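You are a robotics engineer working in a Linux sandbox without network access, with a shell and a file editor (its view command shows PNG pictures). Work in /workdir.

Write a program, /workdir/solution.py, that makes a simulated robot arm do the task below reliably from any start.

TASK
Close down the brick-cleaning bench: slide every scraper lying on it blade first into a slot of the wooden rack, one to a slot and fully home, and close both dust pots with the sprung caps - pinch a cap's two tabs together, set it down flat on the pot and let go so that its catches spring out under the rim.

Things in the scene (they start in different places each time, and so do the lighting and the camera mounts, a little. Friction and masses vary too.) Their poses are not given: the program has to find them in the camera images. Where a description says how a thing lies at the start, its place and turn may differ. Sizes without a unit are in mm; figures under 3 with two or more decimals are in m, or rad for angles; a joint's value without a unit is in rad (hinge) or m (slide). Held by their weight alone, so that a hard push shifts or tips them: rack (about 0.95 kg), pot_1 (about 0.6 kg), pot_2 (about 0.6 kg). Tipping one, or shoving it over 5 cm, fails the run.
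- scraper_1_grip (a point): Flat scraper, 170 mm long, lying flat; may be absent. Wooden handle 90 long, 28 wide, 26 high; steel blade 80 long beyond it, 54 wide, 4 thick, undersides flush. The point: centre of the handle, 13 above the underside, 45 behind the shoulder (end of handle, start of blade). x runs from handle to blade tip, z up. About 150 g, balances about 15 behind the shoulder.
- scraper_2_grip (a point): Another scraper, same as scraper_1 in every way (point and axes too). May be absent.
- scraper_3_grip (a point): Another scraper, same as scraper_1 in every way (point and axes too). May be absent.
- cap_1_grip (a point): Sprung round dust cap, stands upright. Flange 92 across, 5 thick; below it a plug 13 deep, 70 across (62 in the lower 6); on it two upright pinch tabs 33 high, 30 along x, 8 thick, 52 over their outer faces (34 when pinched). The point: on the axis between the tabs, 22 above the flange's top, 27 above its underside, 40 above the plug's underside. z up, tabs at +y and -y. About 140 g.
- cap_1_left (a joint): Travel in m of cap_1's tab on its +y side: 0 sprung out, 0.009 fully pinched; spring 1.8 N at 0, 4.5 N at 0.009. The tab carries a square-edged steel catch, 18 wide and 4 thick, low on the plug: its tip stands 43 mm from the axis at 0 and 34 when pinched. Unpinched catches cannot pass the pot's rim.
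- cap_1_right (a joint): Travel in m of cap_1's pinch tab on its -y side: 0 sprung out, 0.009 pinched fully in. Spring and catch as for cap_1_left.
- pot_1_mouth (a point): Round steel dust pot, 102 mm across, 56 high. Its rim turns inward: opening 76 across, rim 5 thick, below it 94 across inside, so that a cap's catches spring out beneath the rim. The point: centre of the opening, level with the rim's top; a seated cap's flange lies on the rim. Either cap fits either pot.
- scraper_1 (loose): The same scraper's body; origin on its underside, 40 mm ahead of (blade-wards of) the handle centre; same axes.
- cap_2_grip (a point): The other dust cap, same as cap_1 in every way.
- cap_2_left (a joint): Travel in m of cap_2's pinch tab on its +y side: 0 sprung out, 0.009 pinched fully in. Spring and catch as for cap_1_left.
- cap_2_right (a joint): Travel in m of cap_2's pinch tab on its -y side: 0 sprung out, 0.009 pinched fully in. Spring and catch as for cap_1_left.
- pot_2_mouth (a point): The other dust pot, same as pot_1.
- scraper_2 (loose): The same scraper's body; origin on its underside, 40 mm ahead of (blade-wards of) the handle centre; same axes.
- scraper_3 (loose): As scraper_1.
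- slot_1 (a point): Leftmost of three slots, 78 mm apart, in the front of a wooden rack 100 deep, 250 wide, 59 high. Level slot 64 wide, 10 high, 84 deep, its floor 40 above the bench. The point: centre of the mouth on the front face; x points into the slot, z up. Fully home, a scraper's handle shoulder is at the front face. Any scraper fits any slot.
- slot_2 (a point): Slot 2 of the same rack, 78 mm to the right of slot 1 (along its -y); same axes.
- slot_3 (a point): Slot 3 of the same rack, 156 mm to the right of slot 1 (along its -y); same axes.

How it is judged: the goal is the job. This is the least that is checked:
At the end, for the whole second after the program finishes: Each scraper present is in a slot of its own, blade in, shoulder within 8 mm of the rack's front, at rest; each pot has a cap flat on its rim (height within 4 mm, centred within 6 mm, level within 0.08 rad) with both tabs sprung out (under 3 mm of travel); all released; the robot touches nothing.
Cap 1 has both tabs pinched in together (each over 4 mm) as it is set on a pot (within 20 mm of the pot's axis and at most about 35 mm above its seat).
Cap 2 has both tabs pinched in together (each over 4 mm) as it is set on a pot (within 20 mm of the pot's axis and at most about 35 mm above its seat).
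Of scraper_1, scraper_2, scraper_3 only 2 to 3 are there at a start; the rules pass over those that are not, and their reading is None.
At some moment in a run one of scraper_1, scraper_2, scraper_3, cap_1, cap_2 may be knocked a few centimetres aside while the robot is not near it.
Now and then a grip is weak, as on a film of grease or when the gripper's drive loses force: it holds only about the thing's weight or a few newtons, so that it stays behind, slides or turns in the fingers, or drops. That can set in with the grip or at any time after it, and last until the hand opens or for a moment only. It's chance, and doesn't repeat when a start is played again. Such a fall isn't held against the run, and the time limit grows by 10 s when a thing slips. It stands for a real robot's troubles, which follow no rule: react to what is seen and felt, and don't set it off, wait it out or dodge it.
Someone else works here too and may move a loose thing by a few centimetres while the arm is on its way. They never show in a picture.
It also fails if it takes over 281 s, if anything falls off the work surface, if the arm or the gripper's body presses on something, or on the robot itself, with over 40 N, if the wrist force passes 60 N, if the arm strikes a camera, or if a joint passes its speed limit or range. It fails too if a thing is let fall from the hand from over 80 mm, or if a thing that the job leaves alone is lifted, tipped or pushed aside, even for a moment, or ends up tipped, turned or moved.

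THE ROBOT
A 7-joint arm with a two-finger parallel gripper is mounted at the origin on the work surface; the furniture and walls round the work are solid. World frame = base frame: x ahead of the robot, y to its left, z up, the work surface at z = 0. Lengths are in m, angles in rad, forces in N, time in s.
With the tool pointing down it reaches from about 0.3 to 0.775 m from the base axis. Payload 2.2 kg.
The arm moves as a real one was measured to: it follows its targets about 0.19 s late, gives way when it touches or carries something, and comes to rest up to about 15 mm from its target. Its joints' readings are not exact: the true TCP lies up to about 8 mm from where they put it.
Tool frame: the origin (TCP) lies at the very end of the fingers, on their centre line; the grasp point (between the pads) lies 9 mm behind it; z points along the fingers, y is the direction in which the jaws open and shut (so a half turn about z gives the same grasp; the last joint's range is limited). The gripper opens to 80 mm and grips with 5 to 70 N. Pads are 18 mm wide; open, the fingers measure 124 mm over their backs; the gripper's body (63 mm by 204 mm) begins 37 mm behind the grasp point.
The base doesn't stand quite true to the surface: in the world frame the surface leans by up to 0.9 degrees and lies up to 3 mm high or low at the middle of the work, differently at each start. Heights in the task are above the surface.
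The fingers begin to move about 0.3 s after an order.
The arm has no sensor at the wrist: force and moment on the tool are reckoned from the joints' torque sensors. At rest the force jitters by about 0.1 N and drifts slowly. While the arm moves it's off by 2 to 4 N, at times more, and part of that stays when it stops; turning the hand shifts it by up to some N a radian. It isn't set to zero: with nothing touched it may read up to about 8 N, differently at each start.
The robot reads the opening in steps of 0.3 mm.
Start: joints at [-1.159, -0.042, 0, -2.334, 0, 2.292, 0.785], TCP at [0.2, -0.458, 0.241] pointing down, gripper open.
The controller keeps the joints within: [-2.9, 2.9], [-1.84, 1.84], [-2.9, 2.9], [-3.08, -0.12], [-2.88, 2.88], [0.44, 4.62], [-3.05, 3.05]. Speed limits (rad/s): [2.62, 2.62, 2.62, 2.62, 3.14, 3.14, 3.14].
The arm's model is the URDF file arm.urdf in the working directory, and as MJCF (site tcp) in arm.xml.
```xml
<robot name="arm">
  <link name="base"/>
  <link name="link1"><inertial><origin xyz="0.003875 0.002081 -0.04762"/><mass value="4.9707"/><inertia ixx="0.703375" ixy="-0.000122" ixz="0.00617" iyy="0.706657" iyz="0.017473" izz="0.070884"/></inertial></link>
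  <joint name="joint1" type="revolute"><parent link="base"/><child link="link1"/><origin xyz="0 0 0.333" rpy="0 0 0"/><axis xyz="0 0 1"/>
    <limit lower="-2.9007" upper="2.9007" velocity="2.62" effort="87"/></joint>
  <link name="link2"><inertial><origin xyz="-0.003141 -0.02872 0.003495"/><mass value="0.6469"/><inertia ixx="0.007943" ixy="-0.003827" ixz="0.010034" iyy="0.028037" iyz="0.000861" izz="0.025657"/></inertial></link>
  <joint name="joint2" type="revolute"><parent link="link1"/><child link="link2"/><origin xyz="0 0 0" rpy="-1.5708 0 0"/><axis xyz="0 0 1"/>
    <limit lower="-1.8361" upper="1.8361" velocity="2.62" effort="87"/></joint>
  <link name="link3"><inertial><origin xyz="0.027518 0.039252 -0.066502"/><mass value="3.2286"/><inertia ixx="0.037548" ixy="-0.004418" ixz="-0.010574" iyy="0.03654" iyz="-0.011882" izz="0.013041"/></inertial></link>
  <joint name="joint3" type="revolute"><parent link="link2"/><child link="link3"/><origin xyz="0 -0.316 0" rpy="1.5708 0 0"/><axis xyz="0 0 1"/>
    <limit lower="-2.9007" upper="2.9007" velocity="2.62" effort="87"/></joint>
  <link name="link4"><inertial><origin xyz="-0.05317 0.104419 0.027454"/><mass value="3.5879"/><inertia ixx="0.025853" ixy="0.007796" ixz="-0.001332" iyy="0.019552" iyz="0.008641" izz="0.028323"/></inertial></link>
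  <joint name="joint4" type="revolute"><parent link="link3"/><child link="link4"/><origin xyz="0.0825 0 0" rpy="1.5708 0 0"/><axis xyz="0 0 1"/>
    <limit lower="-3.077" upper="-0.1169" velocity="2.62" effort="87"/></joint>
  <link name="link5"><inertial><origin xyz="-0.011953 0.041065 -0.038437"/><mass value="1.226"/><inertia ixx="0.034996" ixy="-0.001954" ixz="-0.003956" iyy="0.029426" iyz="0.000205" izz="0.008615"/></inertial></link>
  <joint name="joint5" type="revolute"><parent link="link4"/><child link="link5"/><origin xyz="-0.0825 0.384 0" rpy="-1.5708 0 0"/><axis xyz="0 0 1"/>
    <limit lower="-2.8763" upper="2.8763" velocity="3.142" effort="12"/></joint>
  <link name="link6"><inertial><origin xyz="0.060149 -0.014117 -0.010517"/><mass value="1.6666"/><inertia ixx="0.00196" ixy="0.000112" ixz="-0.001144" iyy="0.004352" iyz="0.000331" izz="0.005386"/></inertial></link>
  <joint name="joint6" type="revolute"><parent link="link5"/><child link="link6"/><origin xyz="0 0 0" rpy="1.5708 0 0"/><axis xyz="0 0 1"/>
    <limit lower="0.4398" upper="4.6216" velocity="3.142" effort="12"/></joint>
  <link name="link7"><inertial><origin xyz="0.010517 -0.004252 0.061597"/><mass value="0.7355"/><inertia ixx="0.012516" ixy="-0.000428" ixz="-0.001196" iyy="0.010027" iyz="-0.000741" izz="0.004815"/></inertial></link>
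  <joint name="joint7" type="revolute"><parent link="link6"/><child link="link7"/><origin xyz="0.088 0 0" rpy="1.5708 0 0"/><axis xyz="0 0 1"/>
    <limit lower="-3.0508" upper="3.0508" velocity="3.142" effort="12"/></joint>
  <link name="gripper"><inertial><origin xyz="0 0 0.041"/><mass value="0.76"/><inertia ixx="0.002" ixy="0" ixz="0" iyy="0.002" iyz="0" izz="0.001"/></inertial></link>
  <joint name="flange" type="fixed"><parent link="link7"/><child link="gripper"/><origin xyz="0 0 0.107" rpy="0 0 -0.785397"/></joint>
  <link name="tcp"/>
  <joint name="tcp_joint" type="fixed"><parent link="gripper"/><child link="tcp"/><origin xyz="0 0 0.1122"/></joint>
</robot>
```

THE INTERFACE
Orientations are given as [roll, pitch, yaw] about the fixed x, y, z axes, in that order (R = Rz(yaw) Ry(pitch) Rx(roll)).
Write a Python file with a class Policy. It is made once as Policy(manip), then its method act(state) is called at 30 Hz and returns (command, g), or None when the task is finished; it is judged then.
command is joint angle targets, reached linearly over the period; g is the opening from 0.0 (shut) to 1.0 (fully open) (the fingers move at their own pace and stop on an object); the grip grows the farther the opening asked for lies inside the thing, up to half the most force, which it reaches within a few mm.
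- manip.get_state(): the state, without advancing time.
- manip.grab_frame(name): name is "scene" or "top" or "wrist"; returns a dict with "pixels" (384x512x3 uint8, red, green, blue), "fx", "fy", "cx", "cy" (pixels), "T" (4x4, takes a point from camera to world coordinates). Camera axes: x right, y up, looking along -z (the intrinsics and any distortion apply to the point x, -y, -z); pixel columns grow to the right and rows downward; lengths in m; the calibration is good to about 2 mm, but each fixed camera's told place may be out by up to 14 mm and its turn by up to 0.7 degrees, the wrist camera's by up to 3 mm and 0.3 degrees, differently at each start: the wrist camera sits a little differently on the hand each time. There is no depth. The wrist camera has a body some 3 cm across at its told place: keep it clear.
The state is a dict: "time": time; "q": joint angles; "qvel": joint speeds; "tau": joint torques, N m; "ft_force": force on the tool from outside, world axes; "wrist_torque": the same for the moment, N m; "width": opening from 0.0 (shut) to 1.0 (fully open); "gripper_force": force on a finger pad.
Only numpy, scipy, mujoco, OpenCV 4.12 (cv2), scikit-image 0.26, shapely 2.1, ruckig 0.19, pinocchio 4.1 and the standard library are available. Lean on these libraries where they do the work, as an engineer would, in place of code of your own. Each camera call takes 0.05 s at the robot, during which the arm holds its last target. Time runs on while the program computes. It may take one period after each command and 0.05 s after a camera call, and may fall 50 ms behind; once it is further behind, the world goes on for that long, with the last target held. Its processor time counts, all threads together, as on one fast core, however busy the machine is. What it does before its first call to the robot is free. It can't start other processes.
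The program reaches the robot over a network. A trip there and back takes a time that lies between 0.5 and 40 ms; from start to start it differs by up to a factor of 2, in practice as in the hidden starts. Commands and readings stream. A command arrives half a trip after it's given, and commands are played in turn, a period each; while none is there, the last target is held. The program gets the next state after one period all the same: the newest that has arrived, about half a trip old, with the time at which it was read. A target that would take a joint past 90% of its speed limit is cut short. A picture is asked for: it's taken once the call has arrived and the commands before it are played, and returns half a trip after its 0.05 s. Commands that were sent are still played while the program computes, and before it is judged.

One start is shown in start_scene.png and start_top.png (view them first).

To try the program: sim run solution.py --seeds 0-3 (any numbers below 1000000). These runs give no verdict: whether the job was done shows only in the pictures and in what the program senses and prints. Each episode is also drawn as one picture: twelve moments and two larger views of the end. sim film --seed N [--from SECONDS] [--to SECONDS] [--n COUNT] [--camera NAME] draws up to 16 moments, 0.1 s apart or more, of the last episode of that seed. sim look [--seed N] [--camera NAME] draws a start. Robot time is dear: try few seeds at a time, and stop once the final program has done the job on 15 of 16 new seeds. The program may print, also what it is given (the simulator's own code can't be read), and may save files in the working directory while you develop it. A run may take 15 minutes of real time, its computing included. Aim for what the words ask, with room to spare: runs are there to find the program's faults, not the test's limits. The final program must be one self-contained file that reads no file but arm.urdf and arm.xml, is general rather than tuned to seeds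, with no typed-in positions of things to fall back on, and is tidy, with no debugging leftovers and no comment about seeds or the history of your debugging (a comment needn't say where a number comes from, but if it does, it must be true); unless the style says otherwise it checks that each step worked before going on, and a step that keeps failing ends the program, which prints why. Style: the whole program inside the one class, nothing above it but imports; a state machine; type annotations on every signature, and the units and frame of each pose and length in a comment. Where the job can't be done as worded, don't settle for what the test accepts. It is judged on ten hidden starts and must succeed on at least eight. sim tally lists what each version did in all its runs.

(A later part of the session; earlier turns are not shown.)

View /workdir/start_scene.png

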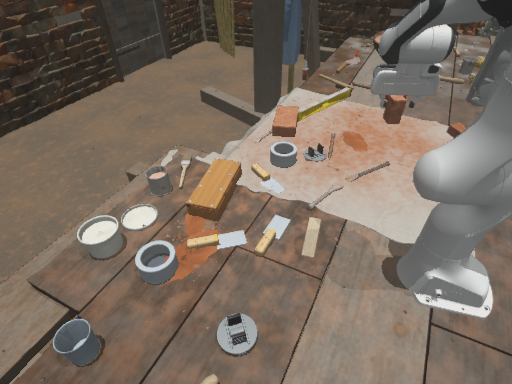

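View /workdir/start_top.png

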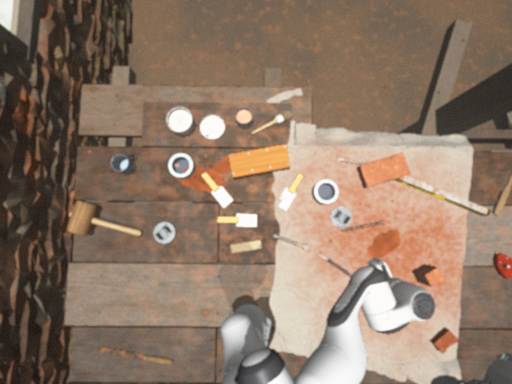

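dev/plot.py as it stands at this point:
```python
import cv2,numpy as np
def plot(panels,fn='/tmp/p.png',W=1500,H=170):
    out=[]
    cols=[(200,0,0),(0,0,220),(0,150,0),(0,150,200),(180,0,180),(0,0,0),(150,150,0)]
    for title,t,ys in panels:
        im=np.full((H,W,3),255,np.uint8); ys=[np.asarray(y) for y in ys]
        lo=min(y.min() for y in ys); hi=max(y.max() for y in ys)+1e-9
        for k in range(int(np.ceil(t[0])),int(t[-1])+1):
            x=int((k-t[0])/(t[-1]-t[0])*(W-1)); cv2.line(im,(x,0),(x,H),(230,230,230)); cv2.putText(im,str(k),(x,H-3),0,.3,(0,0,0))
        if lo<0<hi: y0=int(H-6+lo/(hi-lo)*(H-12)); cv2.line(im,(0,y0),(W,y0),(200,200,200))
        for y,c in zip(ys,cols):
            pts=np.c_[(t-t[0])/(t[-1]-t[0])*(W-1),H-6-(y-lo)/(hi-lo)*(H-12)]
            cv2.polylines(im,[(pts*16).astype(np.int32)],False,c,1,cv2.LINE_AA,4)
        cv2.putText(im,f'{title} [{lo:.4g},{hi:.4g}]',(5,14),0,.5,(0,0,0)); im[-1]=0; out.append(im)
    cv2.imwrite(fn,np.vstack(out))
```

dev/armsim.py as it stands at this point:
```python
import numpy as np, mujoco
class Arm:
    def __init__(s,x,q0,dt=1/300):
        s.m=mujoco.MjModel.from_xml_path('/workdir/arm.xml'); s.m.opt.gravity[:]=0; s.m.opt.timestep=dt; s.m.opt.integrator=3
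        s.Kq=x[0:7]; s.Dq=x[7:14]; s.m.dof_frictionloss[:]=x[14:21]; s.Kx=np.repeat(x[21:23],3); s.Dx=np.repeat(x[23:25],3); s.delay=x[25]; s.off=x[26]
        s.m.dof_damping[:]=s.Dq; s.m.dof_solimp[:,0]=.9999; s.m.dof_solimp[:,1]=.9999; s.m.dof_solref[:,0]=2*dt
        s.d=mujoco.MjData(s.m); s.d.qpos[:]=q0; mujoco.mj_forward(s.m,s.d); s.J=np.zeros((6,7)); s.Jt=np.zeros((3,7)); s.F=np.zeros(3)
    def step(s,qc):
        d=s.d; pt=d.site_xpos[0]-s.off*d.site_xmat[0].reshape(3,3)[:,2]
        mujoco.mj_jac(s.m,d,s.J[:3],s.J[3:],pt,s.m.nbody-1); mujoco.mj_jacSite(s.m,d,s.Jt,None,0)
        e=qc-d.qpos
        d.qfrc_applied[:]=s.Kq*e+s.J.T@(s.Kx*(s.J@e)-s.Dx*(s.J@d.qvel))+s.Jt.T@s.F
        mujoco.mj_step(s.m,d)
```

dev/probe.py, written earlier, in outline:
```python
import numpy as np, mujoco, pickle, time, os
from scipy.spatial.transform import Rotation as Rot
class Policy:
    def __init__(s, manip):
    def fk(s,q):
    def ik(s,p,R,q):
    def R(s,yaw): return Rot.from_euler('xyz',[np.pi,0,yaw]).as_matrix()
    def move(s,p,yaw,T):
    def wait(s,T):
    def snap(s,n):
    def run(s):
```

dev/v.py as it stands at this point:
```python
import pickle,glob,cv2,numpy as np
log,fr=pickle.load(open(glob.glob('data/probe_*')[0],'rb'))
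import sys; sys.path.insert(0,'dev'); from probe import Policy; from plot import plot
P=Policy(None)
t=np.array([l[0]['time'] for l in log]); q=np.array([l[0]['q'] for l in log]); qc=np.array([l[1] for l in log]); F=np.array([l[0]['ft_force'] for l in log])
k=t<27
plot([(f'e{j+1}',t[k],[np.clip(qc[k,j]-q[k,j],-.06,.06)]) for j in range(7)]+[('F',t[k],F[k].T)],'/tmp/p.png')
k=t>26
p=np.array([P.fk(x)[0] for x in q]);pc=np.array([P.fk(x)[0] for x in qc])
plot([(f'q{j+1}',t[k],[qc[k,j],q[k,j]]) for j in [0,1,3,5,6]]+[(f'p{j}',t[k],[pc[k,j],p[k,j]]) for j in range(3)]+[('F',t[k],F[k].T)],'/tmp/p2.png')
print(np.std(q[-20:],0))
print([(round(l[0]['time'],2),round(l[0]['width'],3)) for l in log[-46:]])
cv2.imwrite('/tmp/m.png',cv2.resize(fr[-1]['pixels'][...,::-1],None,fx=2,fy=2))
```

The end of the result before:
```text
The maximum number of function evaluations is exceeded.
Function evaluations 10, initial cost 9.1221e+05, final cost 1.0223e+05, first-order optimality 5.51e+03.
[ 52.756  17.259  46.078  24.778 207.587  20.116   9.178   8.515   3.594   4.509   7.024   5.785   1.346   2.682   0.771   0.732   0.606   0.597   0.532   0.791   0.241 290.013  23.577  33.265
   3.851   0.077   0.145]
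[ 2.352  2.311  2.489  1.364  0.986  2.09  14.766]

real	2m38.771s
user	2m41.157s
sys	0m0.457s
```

```bash
cd /workdir; cat > dev/ident2.py <<'EOF'
import pickle,glob,numpy as np,sys,mujoco
from scipy.signal import savgol_filter as sg
np.set_printoptions(precision=3,suppress=True,linewidth=200)
log,fr=pickle.load(open(glob.glob('data/probe_*')[0],'rb'))
t=np.array([l[0]['time'] for l in log]); q=np.array([l[0]['q'] for l in log]); qc=np.array([l[1] for l in log]); v=np.array([l[0]['qvel'] for l in log]); tau=np.array([l[0]['tau'] for l in log])
print(np.unique(np.round(np.diff(t),3),return_counts=True))
m=mujoco.MjModel.from_xml_path('arm.xml'); m.opt.gravity[:]=0; d=mujoco.MjData(m)
a=sg(v,5,2,deriv=1,delta=1/30,axis=0)
for off in [0.,.11]:
 for dl in [.03,.045,.06,.075,.09]:
  Q=np.stack([np.interp(t-dl,t,qc[:,j]) for j in range(7)],1); A=[];b=[];js=[]
  for i in range(len(t)):
    d.qpos[:]=q[i]; d.qvel[:]=v[i]; d.qacc[:]=a[i]; mujoco.mj_inverse(m,d); J=np.zeros((6,7))
    mujoco.mj_jac(m,d,J[:3],J[3:],d.site_xpos[0]-off*d.site_xmat[0].reshape(3,3)[:,2],m.nbody-1)
    e=Q[i]-q[i]; Gp=J[:3].T@J[:3]; Gr=J[3:].T@J[3:]
    X=np.c_[np.diag(e),-np.diag(v[i]),-np.diag(np.sign(v[i])),Gp@e,Gr@e,-Gp@v[i],-Gr@v[i]]
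    for j in range(7):
      if abs(v[i,j])>.008: A.append(X[j]); b.append(d.qfrc_inverse[j]); js.append(j)
  A=np.array(A);b=np.array(b); js=np.array(js)
  x0=np.array([40,30,50,25,35,25,10, 4,6,5,5,3,2,1, 1,1,.6,1,.8,.5,.4, 400,15,37,2])
  w=np.r_[np.ones(7)*30,np.ones(14)*.01,30,30,.01,.01]
  x=np.linalg.lstsq(np.r_[A,np.diag(w/x0)],np.r_[b,w],rcond=None)[0]
  r=A@x-b; print(off,dl,r.std().round(3),x)
EOF
python dev/ident2.py
```

```text
(array([0.033, 0.1  , 0.208]), array([1456,    9,    1]))
0.0 0.03 0.546 [ 37.602  28.158  50.049  23.766  35.     25.063   8.589   7.824   5.329   4.509   7.327   3.      4.796   2.352   0.801   0.849   0.485   0.578   0.8     0.684  -0.019 166.457   9.474  21.307
   2.328]
0.0 0.045 0.545 [ 38.552  28.23   50.049  24.019  35.     25.1     8.723   7.58    5.021   5.455   7.248   3.      4.532   2.291   0.795   0.863   0.497   0.59    0.8     0.686  -0.028 183.555   9.828  21.643
   2.256]
0.0 0.06 0.549 [ 39.439  28.274  50.048  24.241  35.     25.132   8.83    7.301   4.715   6.07    7.145   3.      4.249   2.218   0.784   0.873   0.499   0.601   0.8     0.687  -0.036 199.943  10.12   21.426
   2.16 ]
0.0 0.075 0.558 [ 40.168  28.3    50.046  24.421  35.     25.158   8.91    6.956   4.408   6.218   6.996   3.      3.939   2.131   0.769   0.879   0.492   0.61    0.8     0.687  -0.043 214.015  10.346  20.461
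   2.041]
0.0 0.09 0.571 [ 40.728  28.311  50.043  24.558  35.     25.177   8.964   6.553   4.102   5.958   6.802   3.      3.604   2.032   0.751   0.88    0.476   0.616   0.8     0.687  -0.048 225.478  10.514  18.804
   1.905]
0.11 0.03 0.542 [ 37.064  27.642  50.059  23.872  35.     24.909   8.584   7.784   5.908   3.867   6.806   3.      4.552   2.355   0.833   0.914   0.583   0.589   0.8     0.66   -0.019 180.697   9.539  23.382
   2.34 ]
0.11 0.045 0.54 [ 38.064  27.744  50.061  24.084  35.     24.938   8.718   7.567   5.681   4.683   6.663   3.      4.279   2.295   0.83    0.936   0.604   0.604   0.8     0.66   -0.028 199.717   9.904  23.787
   2.27 ]
0.11 0.06 0.542 [ 39.015  27.826  50.062  24.263  35.     24.963   8.825   7.314   5.454   5.159   6.498   3.      3.992   2.223   0.822   0.955   0.613   0.618   0.8     0.659  -0.036 218.111  10.207  23.603
   2.174]
0.11 0.075 0.549 [ 39.813  27.897  50.061  24.401  35.     24.983   8.904   6.995   5.219   5.168   6.292   3.      3.682   2.137   0.809   0.968   0.611   0.631   0.8     0.658  -0.043 234.075  10.443  22.605
   2.055]
0.11 0.09 0.561 [ 40.445  27.955  50.059  24.498  35.     24.999   8.958   6.613   4.975   4.768   6.049   3.      3.352   2.039   0.793   0.975   0.599   0.64    0.8     0.656  -0.048 247.242  10.619  20.848
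   1.918]
```

```bash
cd /workdir; cat >> dev/ident2.py <<'EOF'
sys.path.insert(0,'dev'); from plot import plot
x0=np.array([40,30,50,25,35,25,10, 4,6,5,5,3,2,1, 0,0,0,0,0,0,0, 400,15,37,2]); R=[]
Q=np.stack([np.interp(t-.04,t,qc[:,j]) for j in range(7)],1)
for i in range(len(t)):
    d.qpos[:]=q[i]; d.qvel[:]=v[i]; d.qacc[:]=a[i]; mujoco.mj_inverse(m,d); J=np.zeros((6,7))
    mujoco.mj_jac(m,d,J[:3],J[3:],d.site_xpos[0]-.11*d.site_xmat[0].reshape(3,3)[:,2],m.nbody-1)
    e=Q[i]-q[i]; Gp=J[:3].T@J[:3]; Gr=J[3:].T@J[3:]
    X=np.c_[np.diag(e),-np.diag(v[i]),-np.diag(np.sign(v[i])),Gp@e,Gr@e,-Gp@v[i],-Gr@v[i]]
    R.append(X@x0-d.qfrc_inverse)
R=np.array(R); k=t<42
plot([(f'j{j+1}',t[k],[R[k,j],v[k,j],np.gradient(q[k,j],t[k])]) for j in range(7)])
EOF
python dev/ident2.py >/dev/null
```

View /tmp/p.png

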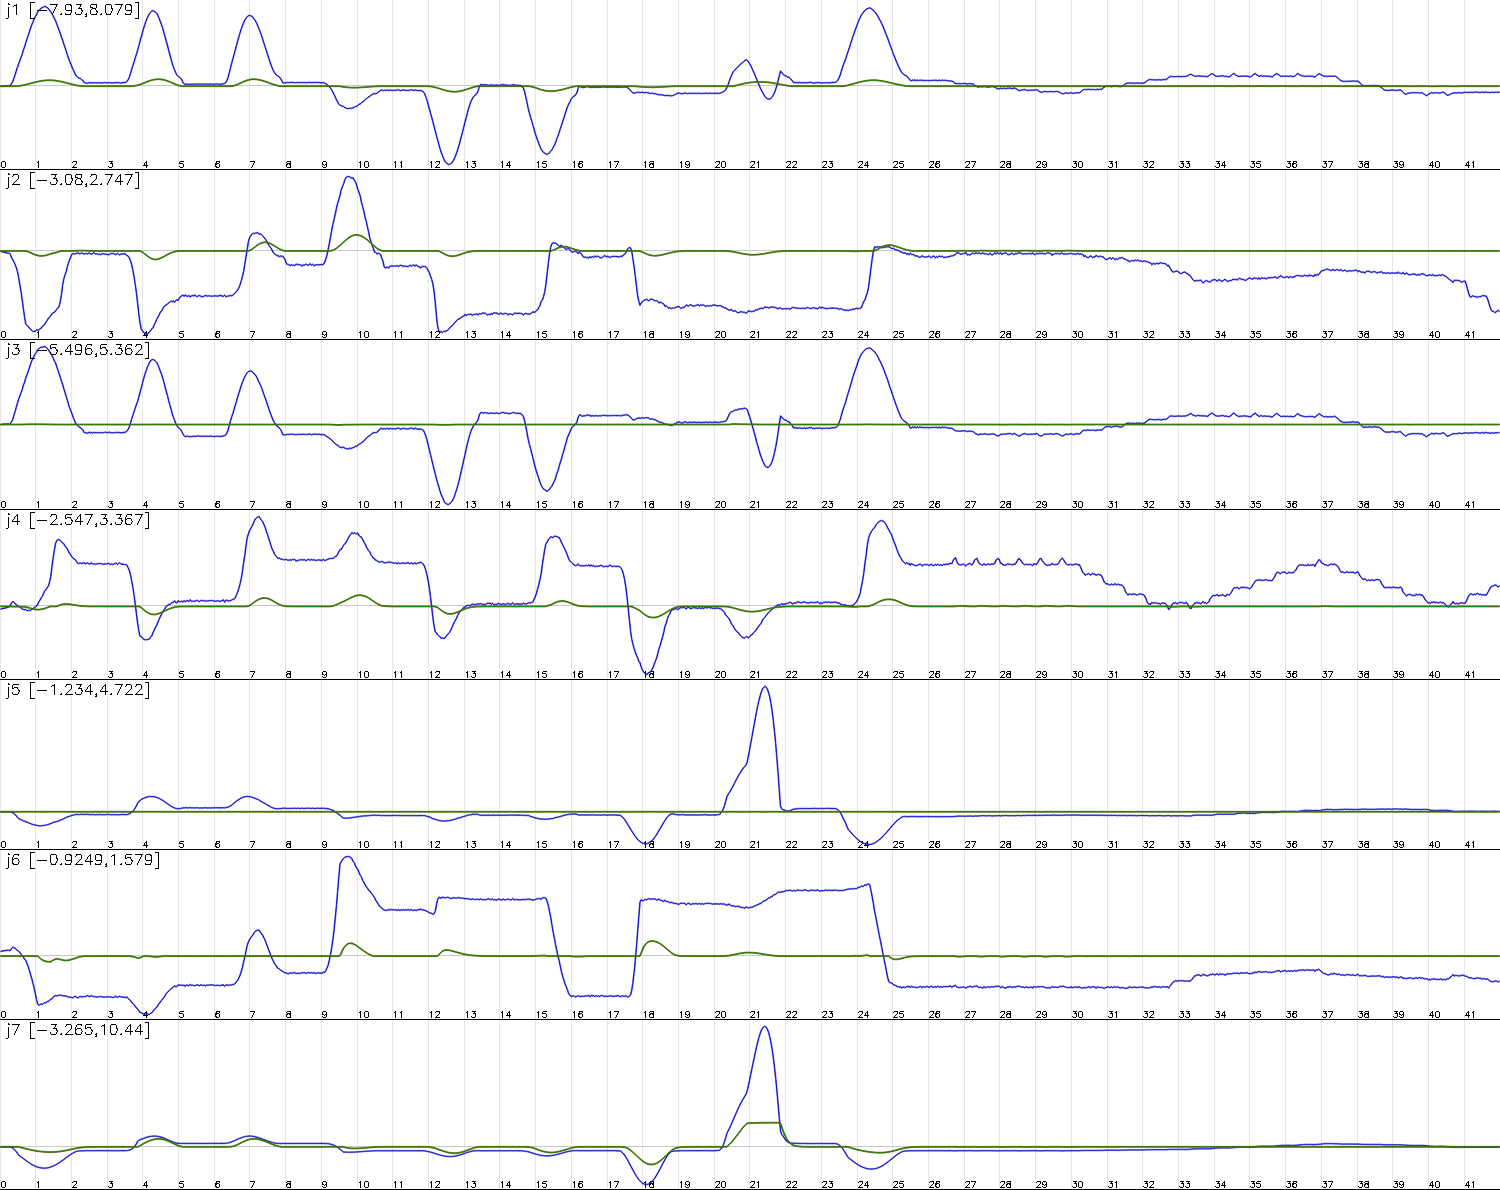

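```bash
cd /workdir; cat > dev/ident3.py <<'EOF'
exec(open('dev/ident2.py').read().split('for off')[0])
for off in [0.,.05,.11]:
 for dl in [.045,.06,.075,.09,.105]:
  Q=np.stack([np.interp(t-dl,t,qc[:,j]) for j in range(7)],1); A=[];b=[];js=[]
  for i in range(len(t)):
    if 20.3<t[i]<22.2: continue
    d.qpos[:]=q[i]; d.qvel[:]=v[i]; d.qacc[:]=a[i]; mujoco.mj_inverse(m,d); J=np.zeros((6,7))
    mujoco.mj_jac(m,d,J[:3],J[3:],d.site_xpos[0]-off*d.site_xmat[0].reshape(3,3)[:,2],m.nbody-1)
    e=Q[i]-q[i]; Gp=J[:3].T@J[:3]; Gr=J[3:].T@J[3:]
    X=np.c_[np.diag(e),-np.diag(v[i]),-np.diag(np.sign(v[i])),Gp@e,Gr@e,-Gp@v[i],-Gr@v[i],np.eye(7)]
    for j in range(7):
      if abs(v[i,j])>.008: A.append(X[j]); b.append(d.qfrc_inverse[j]); js.append(j)
  A=np.array(A);b=np.array(b); js=np.array(js)
  x0=np.array([40,30,50,25,35,25,10, 4,6,5,5,3,2,1, 1,1,.6,1,.8,.5,.4, 400,15,37,2,*[1e-3]*7])
  w=np.r_[np.ones(7)*30,np.ones(14)*.1,3,3,.1,.1,[1e-5]*7]
  x=np.linalg.lstsq(np.r_[A,np.diag(w/x0)],np.r_[b,w],rcond=None)[0]
  r=A@x-b; print(off,dl,r.std().round(3),x[7:])
EOF
python dev/ident3.py
```

```text
(array([0.033, 0.1  , 0.208]), array([1456,    9,    1]))
0.0 0.045 0.191 [  7.441   6.283   5.195   6.865   3.      4.025   1.835   0.675   0.694   0.127   0.572   0.8     0.662   0.207 155.268   5.465  21.287   1.043  -0.061   0.555   0.027  -0.438   0.001  -0.038
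   0.03 ]
0.0 0.06 0.171 [  7.029   5.983   5.103   6.87    3.      3.69    1.718   0.695   0.729   0.234   0.597   0.8     0.693   0.22  193.621   6.975  24.654   1.22   -0.061   0.652   0.027  -0.519   0.001  -0.066
   0.031]
0.0 0.075 0.158 [  6.583   5.682   4.817   6.864   3.      3.353   1.597   0.718   0.764   0.323   0.628   0.8     0.721   0.232 236.319   8.344  27.625   1.327  -0.061   0.758   0.033  -0.608   0.001  -0.093
   0.033]
0.0 0.09 0.159 [  6.102   5.389   4.306   6.844   3.      3.019   1.473   0.744   0.797   0.392   0.666   0.8     0.742   0.242 283.183   9.452  30.008   1.352  -0.06    0.872   0.047  -0.703   0.001  -0.119
   0.035]
0.0 0.105 0.178 [  5.594   5.113   3.515   6.806   3.      2.693   1.35    0.77    0.826   0.436   0.711   0.8     0.757   0.247 332.988  10.205  31.506   1.292  -0.059   0.992   0.065  -0.802   0.001  -0.143
   0.038]
0.05 0.045 0.184 [  7.453   6.505   5.514   6.714   3.      3.976   1.83    0.688   0.722   0.178   0.572   0.8     0.644   0.215 162.106   6.052  22.106   1.16   -0.056   0.566   0.012  -0.435   0.001  -0.036
   0.03 ]
0.05 0.06 0.156 [  7.058   6.266   5.409   6.69    3.      3.626   1.711   0.713   0.768   0.306   0.597   0.8     0.674   0.232 203.957   7.88   25.789   1.386  -0.054   0.671   0.009  -0.519   0.001  -0.065
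   0.03 ]
0.05 0.075 0.132 [  6.632   6.034   5.095   6.657   3.      3.273   1.589   0.742   0.816   0.42    0.631   0.8     0.702   0.25  251.72    9.66   29.178   1.55   -0.053   0.788   0.014  -0.614   0.001  -0.096
   0.031]
0.05 0.09 0.118 [  6.173   5.821   4.534   6.615   3.      2.922   1.464   0.778   0.865   0.518   0.674   0.8     0.724   0.265 305.925  11.264  32.109   1.631  -0.052   0.919   0.027  -0.718   0.001  -0.126
   0.033]
0.05 0.105 0.126 [  5.687   5.636   3.658   6.562   3.      2.58    1.339   0.815   0.912   0.594   0.727   0.8     0.74    0.277 366.254  12.568  34.302   1.619  -0.05    1.063   0.048  -0.832   0.001  -0.156
   0.036]
0.11 0.045 0.183 [  7.471   6.758   5.934   6.482   3.      3.902   1.827   0.695   0.761   0.199   0.558   0.8     0.632   0.221 164.565   6.464  22.314   1.241  -0.049   0.567  -0.005  -0.422   0.001  -0.036
   0.029]
0.11 0.06 0.153 [  7.091   6.595   5.817   6.401   3.      3.531   1.707   0.723   0.819   0.341   0.581   0.8     0.662   0.241 208.164   8.535  26.121   1.507  -0.046   0.675  -0.01   -0.505   0.001  -0.067
   0.029]
0.11 0.075 0.122 [  6.684   6.451   5.484   6.305   3.      3.152   1.582   0.757   0.883   0.475   0.612   0.8     0.691   0.263 258.788  10.638  29.721   1.716  -0.044   0.799  -0.008  -0.6     0.001  -0.1
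   0.03 ]
0.11 0.09 0.097 [  6.245   6.341   4.89    6.195   3.      2.771   1.455   0.799   0.951   0.596   0.655   0.8     0.715   0.284 317.66   12.646  32.993   1.845  -0.041   0.941   0.004  -0.708   0.001  -0.135
   0.031]
0.11 0.105 0.09 [  5.779   6.278   3.956   6.074   3.      2.396   1.328   0.846   1.023   0.701   0.709   0.8     0.733   0.302 385.517  14.424  35.704   1.878  -0.036   1.102   0.025  -0.83    0.001  -0.171
   0.033]
```

```bash
cd /workdir; cat > dev/ctl.py <<'EOF'
import numpy as np,sys,mujoco
sys.path.insert(0,'dev'); from armsim import Arm; from probe import Policy; from plot import plot
from scipy.spatial.transform import Rotation as Rot
np.set_printoptions(precision=2,suppress=True,linewidth=200)
X=np.array([40,30,50,25,35,25,10, 5.7,6.3,5,6,3.5,2.4,1.3, .85,1.03,.7,.71,.7,.73,.3, 400,15,37,2,.1,0])
P=Policy(None)
def run(kp,ki,ks,ff,tol,fs=1,delay=.1,show=False,seed=0,ke=3):
    rng=np.random.default_rng(seed); x=X.copy(); x[14:21]*=fs*rng.uniform(.85,1.15,7)
    q0=P.ik(np.array([.42,-.2,.25]),P.R(0),np.array([0,0,0,-2.3,0,2.3,.8])); a=Arm(x,q0); a.F[:]=[0,0,-2.5-rng.uniform(0,1.5)]
    ref=[];marks=[];p0=np.array([.42,-.2,.25]);y0=0;q=q0
    for p,y,T,W in [((.5,.2,.12),1,2,1.2),((.5,.2,.01),1,1.5,1.2),((.5,.2,.12),1,1,.5),((.45,0,.06),0,2,1.2),((.452,.002,.045),0.01,.6,1.2),((.54,.01,.045),0.01,3,1.2),((.538,.009,.047),0.01,.4,1.2)]:
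        n=int(T*30)
        for i in range(1,n+1):
            u=i/n;u=u**3*(10-15*u+6*u*u); q=P.ik(p0+(np.array(p)-p0)*u,P.R(y0+(y-y0)*u),q); ref.append(q)
        ref+= [q]*int(W*30); marks.append(len(ref)-1); p0=np.array(p);y0=y
    ref=np.array(ref); I=np.zeros(7); s=np.zeros(7); cm=[q0]; E=[]; F=X[14:21]; Q=[]
    for k in range(len(ref)):
        q=a.d.qpos.copy(); qv=a.d.qvel.copy(); Q.append(q)
        v=(ref[k]-ref[max(k-1,0)])*30
        e=ref[max(k-3,0)]-q
        P.fk(ref[k]); J=np.zeros((6,7)); mujoco.mj_jacSite(P.m,P.d,J[:3],J[3:],0)
        K=np.diag(X[:7])+J.T@np.diag([400]*3+[15]*3)@J; D=np.diag(X[7:14])+J.T@np.diag([37]*3+[2]*3)@J
        s=np.clip((v+ke*e)/(ke*tol),-1,1)
        calm=1/(1+(np.abs(v).max()/.25)**2)
        I+=calm*(ki*K@np.clip(e,-.01,.01)+ks*F*np.clip(e/tol,-1,1)*(np.abs(qv)<.004))/30
        cm.append(ref[k]+kp*calm*e+np.linalg.solve(K,D@v+ff*F*s+I))
        E.append(J@e*1e3)
        C=np.array(cm[-8:]); tt=(np.arange(len(cm))[-8:]-1)/30
        for i in range(10):
            tq=k/30+i/300-delay; a.step(np.array([np.interp(tq,tt,C[:,j]) for j in range(7)]))
    E=np.array(E)
    if show: t=np.arange(len(E))/30; plot([('p',t,np.clip(E[:,:3].T,-4,4)),('r',t,np.clip(E[:,3:].T,-15,15))],H=350)
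    W=np.array([1,1,1,.12,.12,.12]); N=np.linalg.norm(E*W,axis=1)
    return np.mean([N[m-15:m].mean() for m in marks[:2]+marks[3:]]), N[marks[4]:marks[5]].max()
if __name__=='__main__':
  for c in [(0,2,0,.8,.001),(0,2,1,.8,.001),(.5,2,0,.8,.001),(.5,3,1,.7,.001),(.5,3,0,.8,.002),(0.3,2,1,.8,.002),(.5,2,2,.6,.001),(0,2,2,.6,.001),(.8,3,2,.7,.002),(.5,3,0,1,.002),(.5,2,0,.9,.0015)]:
    print(c,np.array([run(*c,fs=fs,delay=dl,seed=i) for i,(fs,dl) in enumerate([(1,.1),(.75,.12),(1.3,.085)])]).T.ravel())
EOF
time python dev/ctl.py
```

```text
(0, 2, 0, 0.8, 0.001) [1.   0.67 1.26 1.91 1.43 4.01]
(0, 2, 1, 0.8, 0.001) [0.61 0.5  0.6  2.09 1.34 3.96]
(0.5, 2, 0, 0.8, 0.001) [0.63 0.57 0.96 1.16 1.19 3.19]
(0.5, 3, 1, 0.7, 0.001) [0.33 0.53 0.36 1.37 1.23 3.86]
(0.5, 3, 0, 0.8, 0.002) [0.61 0.68 0.8  1.67 1.31 3.49]
(0.3, 2, 1, 0.8, 0.002) [0.6  0.59 0.82 1.13 1.06 3.91]
(0.5, 2, 2, 0.6, 0.001) [0.45 0.57 0.53 1.57 1.02 3.35]
(0, 2, 2, 0.6, 0.001) [0.61 0.68 0.84 1.63 1.17 4.02]
(0.8, 3, 2, 0.7, 0.002) [0.44 0.82 0.31 1.23 1.34 3.65]
(0.5, 3, 0, 1, 0.002) [0.6  1.23 0.81 0.69 1.21 2.09]
(0.5, 2, 0, 0.9, 0.0015) [0.65 0.78 0.94 0.73 0.85 2.69]

real	0m17.553s
user	0m18.074s
sys	0m0.092s
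```

```bash
cd /workdir; cat > dev/v.py <<'EOF'
import pickle,glob,cv2,numpy as np
np.set_printoptions(precision=3,suppress=True,linewidth=200)
log,fr=pickle.load(open(glob.glob('data/probe_*')[0],'rb'))
def bp(f,u,v,z):
    d=f['T'][:3,:3]@np.array([(u-f['cx'])/f['fx'],-(v-f['cy'])/f['fy'],-1]); o=f['T'][:3,3]; return o+d*(z-o[2])/d[2]
print('scr',bp(fr[9],287,1008-768,.026),bp(fr[9],281,1106-768,.026))
print('cap',bp(fr[8],1387-1024,530-384,.018),bp(fr[8],1372-1024,528-384,.051),bp(fr[8],1427-1024,551-384,.051))
print('pot',bp(fr[8],1277-1024,472-384,.056),bp(fr[8],1196-1024,10,.056),bp(fr[8],1357-1024,10,.056))
print('rack',bp(fr[6],368,452-384,.059),bp(fr[7],884-512,391-384,.059))
im=fr[5]['pixels'].astype(float).mean(2)
for u in range(10,510,30):
    c=im[360:380,u-3:u+4].mean(1); g=np.abs(np.diff(c)); k=g.argmax(); 
    c2=im[255:280,u-3:u+4].mean(1)
    print(u,360+k,g[k].round(), 255+c2.argmin())
cv2.imwrite('/tmp/m.png',np.vstack([cv2.resize(fr[i]['pixels'][...,::-1],None,fx=2.2,fy=2.2,interpolation=cv2.INTER_CUBIC) for i in (8,12)]))
EOF
python dev/v.py
```

View /tmp/m.png

```text
scr [ 0.478 -0.274  0.026] [ 0.442 -0.358  0.026]
cap [ 0.566 -0.334  0.018] [ 0.573 -0.31   0.051] [ 0.555 -0.353  0.051]
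pot [ 0.613 -0.242  0.056] [ 0.66  -0.192  0.056] [ 0.659 -0.293  0.056]
rack [0.618 0.152 0.059] [ 0.659 -0.095  0.059]
10 370 9.0 266
40 370 12.0 273
70 370 14.0 279
100 370 10.0 268
130 370 10.0 256
160 370 12.0 255
190 370 9.0 267
220 369 24.0 267
250 370 33.0 268
280 370 35.0 269
310 370 11.0 278
340 370 20.0 268
370 370 5.0 269
400 369 11.0 269
430 369 10.0 262
460 370 58.0 268
490 369 66.0 268
```

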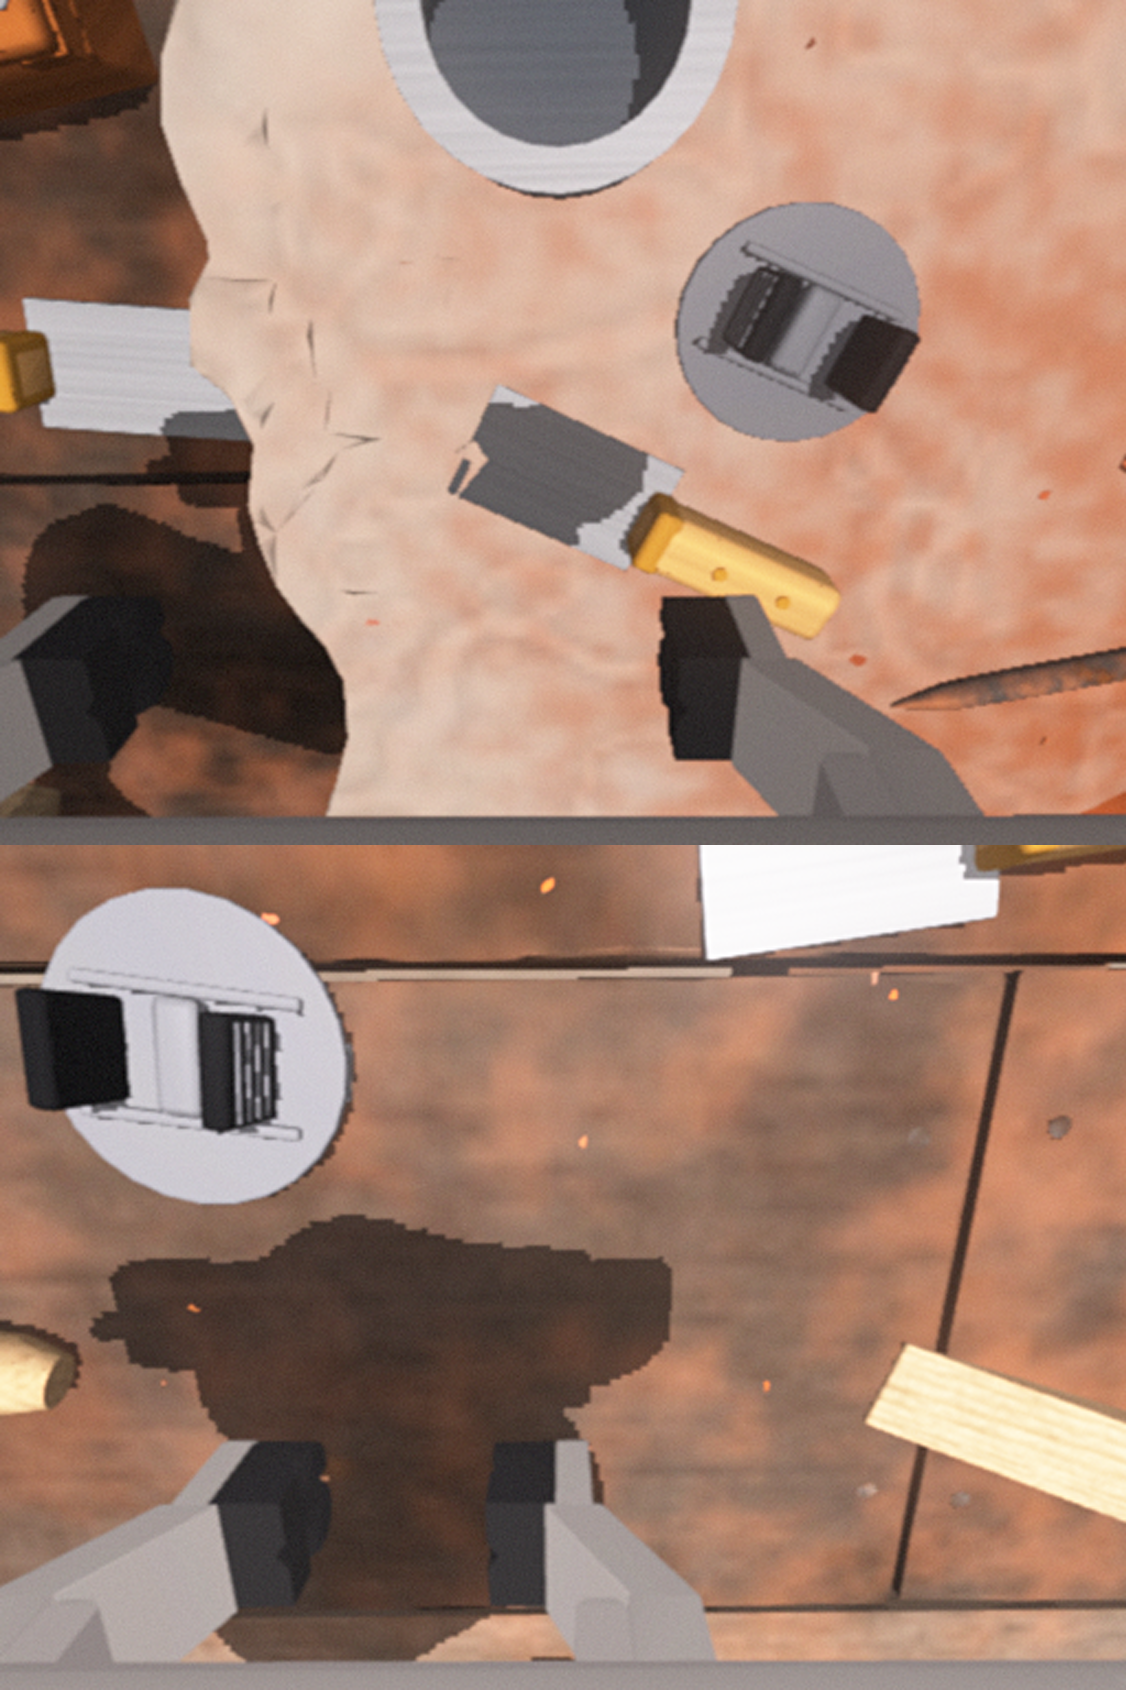

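```bash
cd /workdir; cat > dev/base.txt <<'EOF'
import numpy as np, mujoco, pickle, time, os
from scipy.spatial.transform import Rotation as Rot
class Policy:
    def __init__(s, manip):
        s.m=mujoco.MjModel.from_xml_path('arm.xml'); s.d=mujoco.MjData(s.m); s.manip=manip
        s.log=[]; s.frames=[]; s.gen=None; s.g=1.0; s.I=np.zeros(7); s.hist=[]
    def fk(s,q):
        s.d.qpos[:]=q; mujoco.mj_kinematics(s.m,s.d); mujoco.mj_comPos(s.m,s.d)
        return s.d.site_xpos[0].copy(), s.d.site_xmat[0].reshape(3,3).copy()
    def ik(s,p,R,q):
        q=q.copy()
        for i in range(30):
            pp,RR=s.fk(q); e=np.r_[p-pp,Rot.from_matrix(R@RR.T).as_rotvec()]
            if np.abs(e).max()<1e-6: break
            J=np.zeros((6,7)); mujoco.mj_jacSite(s.m,s.d,J[:3],J[3:],0)
            k=[0,1,3,4,5,6]; q[k]+=np.linalg.solve(J[:,k],e)
        return q
    def R(s,x): return Rot.from_euler('xyz',[np.pi,x[4],x[3]]).as_matrix()
    def move(s,x,T,guard=None):
        x0=s.x; n=int(T*30); F0=np.array(s.st['ft_force'])
        for i in range(1,n+1):
            u=i/n
            if guard is None: u=u**3*(10-15*u+6*u*u)
            elif np.linalg.norm(s.st['ft_force']-F0)>guard:
                print('contact',s.fk(s.st['q'])[0],s.st['ft_force']-F0,s.st['time']); return
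            s.x=x0+(np.array(x)-x0)*u
            s.q=s.ik(s.x[:3],s.R(s.x),s.q); yield
    def wait(s,T):
        for i in range(int(T*30)): yield
    def snap(s,n='wrist'):
        f=s.manip.grab_frame(n); f['name']=n; f['st']=s.manip.get_state(); f['qc']=s.q.copy(); s.frames.append(f); return f
    def act(s,st):
        s.st=st
        if s.gen is None:
            s.q=np.array(s.st['q']); p,R=s.fk(s.q); s.x=np.r_[p,np.arctan2(R[1,0],R[0,0]),0]; s.gen=s.run(); s.hist=[s.q]*4
        try: next(s.gen)
        except StopIteration:
            pickle.dump((s.log,s.frames),open(f'data/{s.NAME}_{int(time.time()*1000)%10**8}.pkl','wb')); return None
        s.hist=s.hist[-3:]+[s.q]; v=(s.hist[-1]-s.hist[-2])*30; e=s.hist[0]-st['q']
        s.fk(s.q); J=np.zeros((6,7)); mujoco.mj_jacSite(s.m,s.d,J[:3],J[3:],0)
        K=np.diag([40,30,50,25,35,25,10])+J.T@np.diag([400]*3+[15]*3)@J; D=np.diag([5.7,6.3,5,6,3.5,2.4,1.3])+J.T@np.diag([37]*3+[2]*3)@J
        F=np.array([.85,1.03,.7,.71,.7,.73,.3]); tol=.001
        sg=np.clip((v+3*e)/(3*tol),-1,1); calm=1/(1+(np.abs(v).max()/.25)**2)
        s.I+=calm*(3*K@np.clip(e,-.01,.01)+F*np.clip(e/tol,-1,1)*(np.abs(st['qvel'])<.004))/30
        c=s.q+.5*calm*e+np.linalg.solve(K,D@v+.8*F*sg+s.I)
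        s.log.append((st,s.q.copy(),s.g,c,J@e,s.I.copy()))
        return c,s.g
    def survey(s):
        s.snap('top'); s.snap('scene'); s.snap()
        for y,T in [(-.25,2),(0,1.2),(.25,1.2)]:
            yield from s.move((.46,y,.38,0,-.32),T); yield from s.wait(.6); s.snap()
EOF
cat dev/base.txt - > dev/p2.py <<'EOF'
    NAME='close'
    def run(s):
        yield from s.survey()
        c=np.array([.6385,.0285]); a=.164; ex=np.array([np.cos(a),np.sin(a)])
        for b,z,p in [(0,.25,0),(0,.16,0),(.02,.11,0),(.05,.13,-.5),(.08,.08,-.7)]:
            yield from s.move((*(c-b*ex),z,a,p),1.5); yield from s.wait(1); s.snap()
        s.g=0
        yield from s.move((*(c-.05*ex),.14,a,0),1.2)
        yield from s.move((*(c+.03*ex),.09,a,0),1.2); yield from s.wait(1); s.snap()
        yield from s.move((*(c+.03*ex),.04,a,0),4,guard=4)
        yield from s.move((*(c+.03*ex),.14,a,0),1)
        s.g=.7
        y=np.arctan2(.084,.036); g=np.array([.478,-.274])-.022*np.array([np.cos(y),np.sin(y)])
        yield from s.move((*g,.12,y,0),2); yield from s.wait(1); s.snap()
        yield from s.move((*g,.05,y,0),1); yield from s.wait(1); s.snap()
        yield from s.move((*g,.012,y,0),1); yield from s.wait(1); s.snap()
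        s.g=0; yield from s.wait(1.2); s.snap(); print(s.st['width']*80,s.st['gripper_force'])
        yield from s.move((*g,.12,y,0),1); yield from s.wait(.5); s.snap()
        for b,z,p in [(0,.16,0),(.09,.1,-.4),(.12,.06,0)]:
            yield from s.move((*(c-b*ex),z,a,p),2); yield from s.wait(1); s.snap()
        yield from s.move((*(c-.15*ex),.12,a,0),1)
        yield from s.move((*g,.12,y,0),2); yield from s.move((*g,.014,y,0),1.5); s.g=.7; yield from s.wait(1)
        yield from s.move((*g,.14,y,0),1); s.g=1
        g=np.array([.566,-.334]); y=-.4
        yield from s.move((*g,.12,y,0),1.5); yield from s.wait(1); s.snap()
        yield from s.move((*g,.031,y,0),1.5); yield from s.wait(1); s.snap()
        s.g=0; yield from s.wait(1.2); s.snap(); print(s.st['width']*80,s.st['gripper_force'])
        yield from s.move((*g,.12,y,0),1.5); yield from s.wait(.5); s.snap()
        g=np.array([.66,-.243])
        for b,z in [(.06,.13),(.03,.11),(0,.1)]:
            yield from s.move((g[0]-b*np.cos(y),g[1]-b*np.sin(y),z,y,0),1.2); yield from s.wait(1); s.snap()
        yield from s.move((*g,.06,y,0),3,guard=4); s.snap(); s.g=1; yield from s.wait(1); s.snap()
        yield from s.move((*g,.16,y,0),1.2); yield from s.wait(1); s.snap()
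EOF
cat dev/base.txt - > dev/p3.py <<'EOF'
    NAME='survey'
    def run(s):
        yield from s.survey()
EOF
time sim run dev/p2.py --seeds 1; time sim run dev/p3.py --seeds 2-11 | grep -v drawn; ls data
```

```text
seed 1: ran (73.38 s, 0.2 s of it while the program computed)
  peaks (forces smoothed over 0.04 s; joint_speed as a share of its limit): {'wrist_N': 5.25, 'joint_speed': 0.75}; upsets: ['scraper_3 knocked at 65.6 s']
  printed:
    contact [0.66818089 0.03348859 0.06078822] [-2.9238172   0.20557369  5.14503546] 25.3083
    27.932422360248445 34.08802092075348
    31.38086956521739 34.836081862449646
    contact [ 0.66010602 -0.24303445  0.08594296] [0.28111807 0.62603411 4.31053469] 68.475
seed 1 drawn, picture: /workdir/pics/film_2_1.png
1 run
seed 2: ran (7.86 s)
  peaks (forces smoothed over 0.04 s; joint_speed as a share of its limit): {'wrist_N': 1.92, 'joint_speed': 0.38}
seed 3: ran (7.85 s)
  peaks (forces smoothed over 0.04 s; joint_speed as a share of its limit): {'wrist_N': 1.92, 'joint_speed': 0.38}
seed 4: ran (7.86 s)
  peaks (forces smoothed over 0.04 s; joint_speed as a share of its limit): {'wrist_N': 1.95, 'joint_speed': 0.38}
seed 5: ran (7.87 s)
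  peaks (forces smoothed over 0.04 s; joint_speed as a share of its limit): {'wrist_N': 1.94, 'joint_speed': 0.38}
seed 6: ran (7.85 s)
  peaks (forces smoothed over 0.04 s; joint_speed as a share of its limit): {'wrist_N': 1.93, 'joint_speed': 0.38}
seed 7: ran (7.85 s)
  peaks (forces smoothed over 0.04 s; joint_speed as a share of its limit): {'wrist_N': 1.93, 'joint_speed': 0.38}
seed 8: ran (7.87 s)
  peaks (forces smoothed over 0.04 s; joint_speed as a share of its limit): {'wrist_N': 1.93, 'joint_speed': 0.38}
seed 9: ran (7.86 s)
  peaks (forces smoothed over 0.04 s; joint_speed as a share of its limit): {'wrist_N': 1.96, 'joint_speed': 0.38}
seed 10: ran (7.87 s)
  peaks (forces smoothed over 0.04 s; joint_speed as a share of its limit): {'wrist_N': 1.95, 'joint_speed': 0.38}
seed 11: ran (7.86 s)
  peaks (forces smoothed over 0.04 s; joint_speed as a share of its limit): {'wrist_N': 1.92, 'joint_speed': 0.38}
10 run
close_20898271.pkl
probe_20139565.pkl
survey_20956723.pkl
survey_20957344.pkl
survey_20958561.pkl
survey_20958608.pkl
survey_20982177.pkl
survey_20988569.pkl
survey_21001278.pkl
survey_21001420.pkl
survey_21005034.pkl
survey_21015642.pkl
x.npy

real	2m12.765s
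user	0m0.053s
sys	0m0.004s

real	2m44.278s
user	0m0.078s
sys	0m0.008s
```

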